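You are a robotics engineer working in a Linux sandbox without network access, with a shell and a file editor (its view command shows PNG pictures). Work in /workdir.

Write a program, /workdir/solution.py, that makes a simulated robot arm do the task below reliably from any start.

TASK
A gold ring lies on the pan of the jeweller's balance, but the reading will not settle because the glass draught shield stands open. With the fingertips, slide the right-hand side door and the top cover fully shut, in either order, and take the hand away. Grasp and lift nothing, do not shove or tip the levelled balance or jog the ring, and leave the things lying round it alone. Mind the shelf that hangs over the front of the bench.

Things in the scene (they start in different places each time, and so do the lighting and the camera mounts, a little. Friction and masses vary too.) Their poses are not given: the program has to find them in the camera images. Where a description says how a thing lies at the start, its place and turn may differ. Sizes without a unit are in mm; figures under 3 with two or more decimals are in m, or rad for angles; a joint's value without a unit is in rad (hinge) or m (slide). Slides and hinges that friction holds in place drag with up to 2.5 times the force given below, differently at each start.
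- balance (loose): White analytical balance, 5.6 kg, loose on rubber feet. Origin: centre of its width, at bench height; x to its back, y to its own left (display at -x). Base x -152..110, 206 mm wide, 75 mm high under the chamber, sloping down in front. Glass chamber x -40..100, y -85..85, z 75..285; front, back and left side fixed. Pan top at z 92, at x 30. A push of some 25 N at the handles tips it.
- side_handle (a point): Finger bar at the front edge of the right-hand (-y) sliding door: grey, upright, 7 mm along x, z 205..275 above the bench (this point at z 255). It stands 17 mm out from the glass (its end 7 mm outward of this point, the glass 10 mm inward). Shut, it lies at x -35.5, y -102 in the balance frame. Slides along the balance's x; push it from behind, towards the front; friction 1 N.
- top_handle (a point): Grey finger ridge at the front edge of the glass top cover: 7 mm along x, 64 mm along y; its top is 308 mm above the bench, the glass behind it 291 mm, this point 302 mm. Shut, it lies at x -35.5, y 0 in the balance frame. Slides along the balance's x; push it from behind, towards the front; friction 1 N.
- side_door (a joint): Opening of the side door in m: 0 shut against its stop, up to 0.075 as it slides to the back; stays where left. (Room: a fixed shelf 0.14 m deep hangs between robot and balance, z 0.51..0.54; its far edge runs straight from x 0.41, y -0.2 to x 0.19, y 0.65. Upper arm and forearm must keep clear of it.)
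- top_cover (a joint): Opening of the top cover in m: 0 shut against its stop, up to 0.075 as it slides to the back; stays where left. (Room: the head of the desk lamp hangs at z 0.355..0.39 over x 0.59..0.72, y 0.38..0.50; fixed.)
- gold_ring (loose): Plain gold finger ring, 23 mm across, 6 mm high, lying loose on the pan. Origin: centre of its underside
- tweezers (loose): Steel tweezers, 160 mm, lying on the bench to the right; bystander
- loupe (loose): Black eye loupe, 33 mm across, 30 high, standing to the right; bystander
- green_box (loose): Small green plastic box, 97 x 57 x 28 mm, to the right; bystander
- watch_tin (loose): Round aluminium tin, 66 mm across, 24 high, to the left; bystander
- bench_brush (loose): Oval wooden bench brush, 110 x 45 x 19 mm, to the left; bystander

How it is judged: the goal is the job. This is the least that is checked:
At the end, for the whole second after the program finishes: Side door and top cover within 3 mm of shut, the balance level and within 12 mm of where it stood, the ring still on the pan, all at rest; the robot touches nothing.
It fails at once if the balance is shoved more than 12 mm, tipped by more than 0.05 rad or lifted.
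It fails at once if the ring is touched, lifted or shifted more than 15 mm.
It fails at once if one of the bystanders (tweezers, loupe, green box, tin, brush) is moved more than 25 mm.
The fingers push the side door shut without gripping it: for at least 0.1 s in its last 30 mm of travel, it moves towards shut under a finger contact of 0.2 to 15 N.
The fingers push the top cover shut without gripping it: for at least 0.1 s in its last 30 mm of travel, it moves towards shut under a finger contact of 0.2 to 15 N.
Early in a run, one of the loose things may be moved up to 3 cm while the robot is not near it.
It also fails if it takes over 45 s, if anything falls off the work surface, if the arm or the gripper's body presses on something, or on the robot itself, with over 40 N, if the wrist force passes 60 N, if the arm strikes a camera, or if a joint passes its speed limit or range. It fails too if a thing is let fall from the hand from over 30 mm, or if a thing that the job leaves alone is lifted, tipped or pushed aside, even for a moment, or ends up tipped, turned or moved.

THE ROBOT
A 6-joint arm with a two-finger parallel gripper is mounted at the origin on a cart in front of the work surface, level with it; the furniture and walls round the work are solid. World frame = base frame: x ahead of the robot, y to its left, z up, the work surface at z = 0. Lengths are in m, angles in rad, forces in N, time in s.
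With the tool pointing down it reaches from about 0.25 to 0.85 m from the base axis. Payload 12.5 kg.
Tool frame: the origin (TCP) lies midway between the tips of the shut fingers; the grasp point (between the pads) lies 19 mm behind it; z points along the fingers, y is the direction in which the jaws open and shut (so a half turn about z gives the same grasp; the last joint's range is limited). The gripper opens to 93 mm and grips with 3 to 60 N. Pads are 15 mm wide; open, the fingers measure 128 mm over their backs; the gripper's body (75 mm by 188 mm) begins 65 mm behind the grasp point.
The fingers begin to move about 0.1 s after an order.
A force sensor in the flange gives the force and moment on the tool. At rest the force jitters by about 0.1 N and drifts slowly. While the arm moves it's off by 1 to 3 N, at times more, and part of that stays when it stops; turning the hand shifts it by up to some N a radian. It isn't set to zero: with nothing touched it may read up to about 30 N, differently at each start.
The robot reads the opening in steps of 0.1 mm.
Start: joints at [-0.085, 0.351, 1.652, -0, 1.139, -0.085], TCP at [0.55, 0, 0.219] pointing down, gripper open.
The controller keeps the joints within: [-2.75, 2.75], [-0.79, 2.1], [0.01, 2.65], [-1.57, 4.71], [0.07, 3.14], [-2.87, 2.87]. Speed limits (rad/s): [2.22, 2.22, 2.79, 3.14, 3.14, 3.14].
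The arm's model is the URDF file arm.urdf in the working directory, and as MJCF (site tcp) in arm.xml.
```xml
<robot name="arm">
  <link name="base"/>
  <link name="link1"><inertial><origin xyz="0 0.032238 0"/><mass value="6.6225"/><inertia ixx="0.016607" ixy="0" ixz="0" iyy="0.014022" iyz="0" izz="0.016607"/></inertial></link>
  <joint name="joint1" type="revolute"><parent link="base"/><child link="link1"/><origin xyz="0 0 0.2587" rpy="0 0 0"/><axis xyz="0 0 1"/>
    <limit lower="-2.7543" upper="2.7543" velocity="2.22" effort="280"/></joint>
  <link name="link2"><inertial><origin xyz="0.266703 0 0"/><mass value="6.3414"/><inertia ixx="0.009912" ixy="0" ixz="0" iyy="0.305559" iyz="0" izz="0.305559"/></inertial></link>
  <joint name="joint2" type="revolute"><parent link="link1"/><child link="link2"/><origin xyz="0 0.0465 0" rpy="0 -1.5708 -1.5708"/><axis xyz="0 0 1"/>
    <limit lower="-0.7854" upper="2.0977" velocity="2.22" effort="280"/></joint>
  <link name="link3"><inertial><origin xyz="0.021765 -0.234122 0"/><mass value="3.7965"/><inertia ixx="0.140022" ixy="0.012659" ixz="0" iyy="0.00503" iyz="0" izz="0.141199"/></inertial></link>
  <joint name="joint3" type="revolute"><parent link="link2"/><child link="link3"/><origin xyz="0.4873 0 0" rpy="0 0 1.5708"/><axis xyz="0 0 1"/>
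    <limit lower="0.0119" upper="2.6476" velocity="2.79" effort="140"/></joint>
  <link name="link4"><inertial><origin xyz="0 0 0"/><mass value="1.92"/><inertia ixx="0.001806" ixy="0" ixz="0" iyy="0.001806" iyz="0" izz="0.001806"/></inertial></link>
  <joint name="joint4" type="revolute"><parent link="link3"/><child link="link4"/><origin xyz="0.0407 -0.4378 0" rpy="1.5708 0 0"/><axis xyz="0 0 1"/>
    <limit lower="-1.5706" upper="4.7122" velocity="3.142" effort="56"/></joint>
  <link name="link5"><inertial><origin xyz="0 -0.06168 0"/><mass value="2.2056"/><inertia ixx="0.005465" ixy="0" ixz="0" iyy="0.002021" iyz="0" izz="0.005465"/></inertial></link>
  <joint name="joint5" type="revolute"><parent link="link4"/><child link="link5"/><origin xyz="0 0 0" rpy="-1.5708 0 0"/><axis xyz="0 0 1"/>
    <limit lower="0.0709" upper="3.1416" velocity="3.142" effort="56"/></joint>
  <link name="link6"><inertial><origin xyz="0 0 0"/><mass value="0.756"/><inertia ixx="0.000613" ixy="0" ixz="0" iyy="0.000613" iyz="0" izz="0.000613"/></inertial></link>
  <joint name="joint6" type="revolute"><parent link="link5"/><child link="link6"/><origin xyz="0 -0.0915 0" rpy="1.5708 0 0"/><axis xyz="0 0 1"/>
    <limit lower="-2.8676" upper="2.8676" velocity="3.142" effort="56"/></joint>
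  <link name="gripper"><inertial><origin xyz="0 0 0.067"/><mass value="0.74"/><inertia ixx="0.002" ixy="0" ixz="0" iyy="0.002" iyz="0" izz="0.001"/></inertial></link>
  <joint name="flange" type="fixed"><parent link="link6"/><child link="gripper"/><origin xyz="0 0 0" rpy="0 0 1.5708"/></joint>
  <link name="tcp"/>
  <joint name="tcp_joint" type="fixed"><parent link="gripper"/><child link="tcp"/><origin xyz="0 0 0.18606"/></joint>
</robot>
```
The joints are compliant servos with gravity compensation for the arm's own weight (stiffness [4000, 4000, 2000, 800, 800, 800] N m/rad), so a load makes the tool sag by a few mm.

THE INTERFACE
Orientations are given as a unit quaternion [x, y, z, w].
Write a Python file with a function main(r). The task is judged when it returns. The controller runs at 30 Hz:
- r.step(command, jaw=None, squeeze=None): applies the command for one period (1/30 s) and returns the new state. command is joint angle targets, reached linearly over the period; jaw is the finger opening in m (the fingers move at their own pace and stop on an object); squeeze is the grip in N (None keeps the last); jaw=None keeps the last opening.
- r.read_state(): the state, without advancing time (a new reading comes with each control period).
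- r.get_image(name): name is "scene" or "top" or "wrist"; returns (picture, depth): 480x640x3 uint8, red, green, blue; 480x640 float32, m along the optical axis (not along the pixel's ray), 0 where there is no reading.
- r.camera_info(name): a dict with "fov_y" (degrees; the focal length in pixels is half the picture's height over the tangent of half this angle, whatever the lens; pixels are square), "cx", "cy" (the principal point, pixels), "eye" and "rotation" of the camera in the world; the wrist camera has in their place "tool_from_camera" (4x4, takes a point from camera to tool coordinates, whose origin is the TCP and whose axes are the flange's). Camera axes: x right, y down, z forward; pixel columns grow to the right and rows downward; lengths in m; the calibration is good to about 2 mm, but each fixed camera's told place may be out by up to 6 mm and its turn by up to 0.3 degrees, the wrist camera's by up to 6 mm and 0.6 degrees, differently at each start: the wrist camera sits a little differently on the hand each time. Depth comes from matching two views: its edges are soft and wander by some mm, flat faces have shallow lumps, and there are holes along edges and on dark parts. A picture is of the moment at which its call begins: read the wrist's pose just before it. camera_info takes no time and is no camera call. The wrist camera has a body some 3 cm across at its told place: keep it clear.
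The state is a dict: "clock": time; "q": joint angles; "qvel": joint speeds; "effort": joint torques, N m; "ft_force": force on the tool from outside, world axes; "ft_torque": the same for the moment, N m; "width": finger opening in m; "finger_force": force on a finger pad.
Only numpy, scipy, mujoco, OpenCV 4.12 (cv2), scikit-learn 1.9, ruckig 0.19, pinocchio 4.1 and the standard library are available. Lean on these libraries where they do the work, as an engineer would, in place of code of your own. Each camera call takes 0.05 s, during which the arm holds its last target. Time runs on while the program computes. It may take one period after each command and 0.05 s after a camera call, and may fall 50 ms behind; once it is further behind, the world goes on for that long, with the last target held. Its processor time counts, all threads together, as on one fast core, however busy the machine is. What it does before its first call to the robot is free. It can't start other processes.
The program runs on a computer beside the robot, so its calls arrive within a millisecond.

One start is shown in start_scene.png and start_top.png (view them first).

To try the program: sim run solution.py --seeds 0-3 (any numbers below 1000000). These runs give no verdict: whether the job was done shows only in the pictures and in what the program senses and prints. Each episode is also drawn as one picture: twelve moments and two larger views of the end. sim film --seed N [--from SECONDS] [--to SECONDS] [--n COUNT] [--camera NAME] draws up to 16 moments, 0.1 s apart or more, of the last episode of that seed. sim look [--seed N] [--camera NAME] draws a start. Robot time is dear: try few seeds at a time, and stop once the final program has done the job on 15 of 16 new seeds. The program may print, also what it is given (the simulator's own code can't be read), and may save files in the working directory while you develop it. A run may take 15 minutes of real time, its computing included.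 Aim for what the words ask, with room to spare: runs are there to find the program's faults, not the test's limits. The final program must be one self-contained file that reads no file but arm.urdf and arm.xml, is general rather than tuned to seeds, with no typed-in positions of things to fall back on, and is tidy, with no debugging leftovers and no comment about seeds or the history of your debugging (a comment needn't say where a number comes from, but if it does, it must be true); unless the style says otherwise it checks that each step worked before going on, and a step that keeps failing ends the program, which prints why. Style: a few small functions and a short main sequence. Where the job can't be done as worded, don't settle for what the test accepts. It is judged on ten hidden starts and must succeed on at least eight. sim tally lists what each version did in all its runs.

View /workdir/start_scene.png

View /workdir/start_top.png

```bash
cd /workdir; ls -la; cat arm.xml; sim --help; nproc
```

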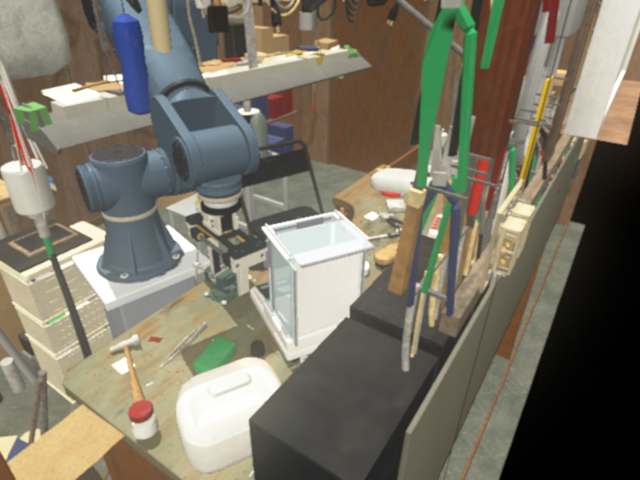

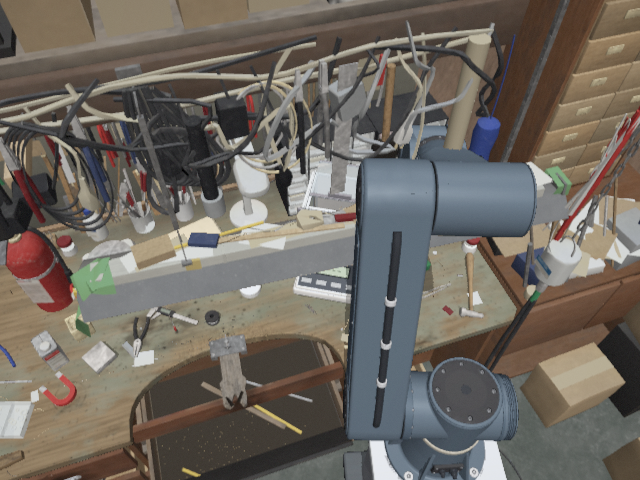

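```text
total 900
drwxr-xr-x  3 agent agent   4096 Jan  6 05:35 .
drwxr-xr-x 23 root  root    4096 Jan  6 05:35 ..
-rw-r--r--  1 agent agent   2912 Jan  1  1970 arm.urdf
-rw-r--r--  1 agent agent   1968 Jan  1  1970 arm.xml
drwxr-xr-x  2 agent agent   4096 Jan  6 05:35 pics
-rw-r--r--  1 agent agent 415378 Jan  1  1970 start_scene.png
-rw-r--r--  1 agent agent 480336 Jan  1  1970 start_top.png
<mujoco model="arm">
  <compiler angle="radian" eulerseq="XYZ"/>
  <worldbody>
    <body name="link1" pos="0 0 0.2587" euler="0 0 0">
      <joint name="joint1" axis="0 0 1" range="-2.7543 2.7543" armature="5.1"/>
      <inertial pos="0 0.032238 0" mass="6.6225" fullinertia="0.016607 0.014022 0.016607 0 0 0"/>
      <body name="link2" pos="0 0.0465 0" euler="0 -1.5708 -1.5708">
        <joint name="joint2" axis="0 0 1" range="-0.7854 2.0977" armature="5.09"/>
        <inertial pos="0.266703 0 0" mass="6.3414" fullinertia="0.009912 0.305559 0.305559 0 0 0"/>
        <body name="link3" pos="0.4873 0 0" euler="0 0 1.5708">
          <joint name="joint3" axis="0 0 1" range="0.0119 2.6476" armature="2.2"/>
          <inertial pos="0.021765 -0.234122 0" mass="3.7965" fullinertia="0.140022 0.00503 0.141199 0.012659 0 0"/>
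          <body name="link4" pos="0.0407 -0.4378 0" euler="1.5708 0 0">
            <joint name="joint4" axis="0 0 1" range="-1.5706 4.7122" armature="0.754"/>
            <inertial pos="0 0 0" mass="1.92" fullinertia="0.001806 0.001806 0.001806 0 0 0"/>
            <body name="link5" pos="0 0 0" euler="-1.5708 0 0">
              <joint name="joint5" axis="0 0 1" range="0.0709 3.1416" armature="0.754"/>
              <inertial pos="0 -0.06168 0" mass="2.2056" fullinertia="0.005465 0.002021 0.005465 0 0 0"/>
              <body name="link6" pos="0 -0.0915 0" euler="1.5708 0 0">
                <joint name="joint6" axis="0 0 1" range="-2.8676 2.8676" armature="0.751"/>
                <inertial pos="0 0 0" mass="0.756" fullinertia="0.000613 0.000613 0.000613 0 0 0"/>
                <body name="gripper" pos="0 0 0" euler="0 0 1.5708">
                  <inertial pos="0 0 0.067" mass="0.74" diaginertia="0.002 0.002 0.001"/>
                  <site name="tcp" pos="0 0 0.18606"/>
                </body>
              </body>
            </body>
          </body>
        </body>
      </body>
    </body>
  </worldbody>
</mujoco>usage: sim [-h] {run,look,film,tally} ...

positional arguments:
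  {run,look,film,tally}

options:
  -h, --help            show this help message and exit
4
```

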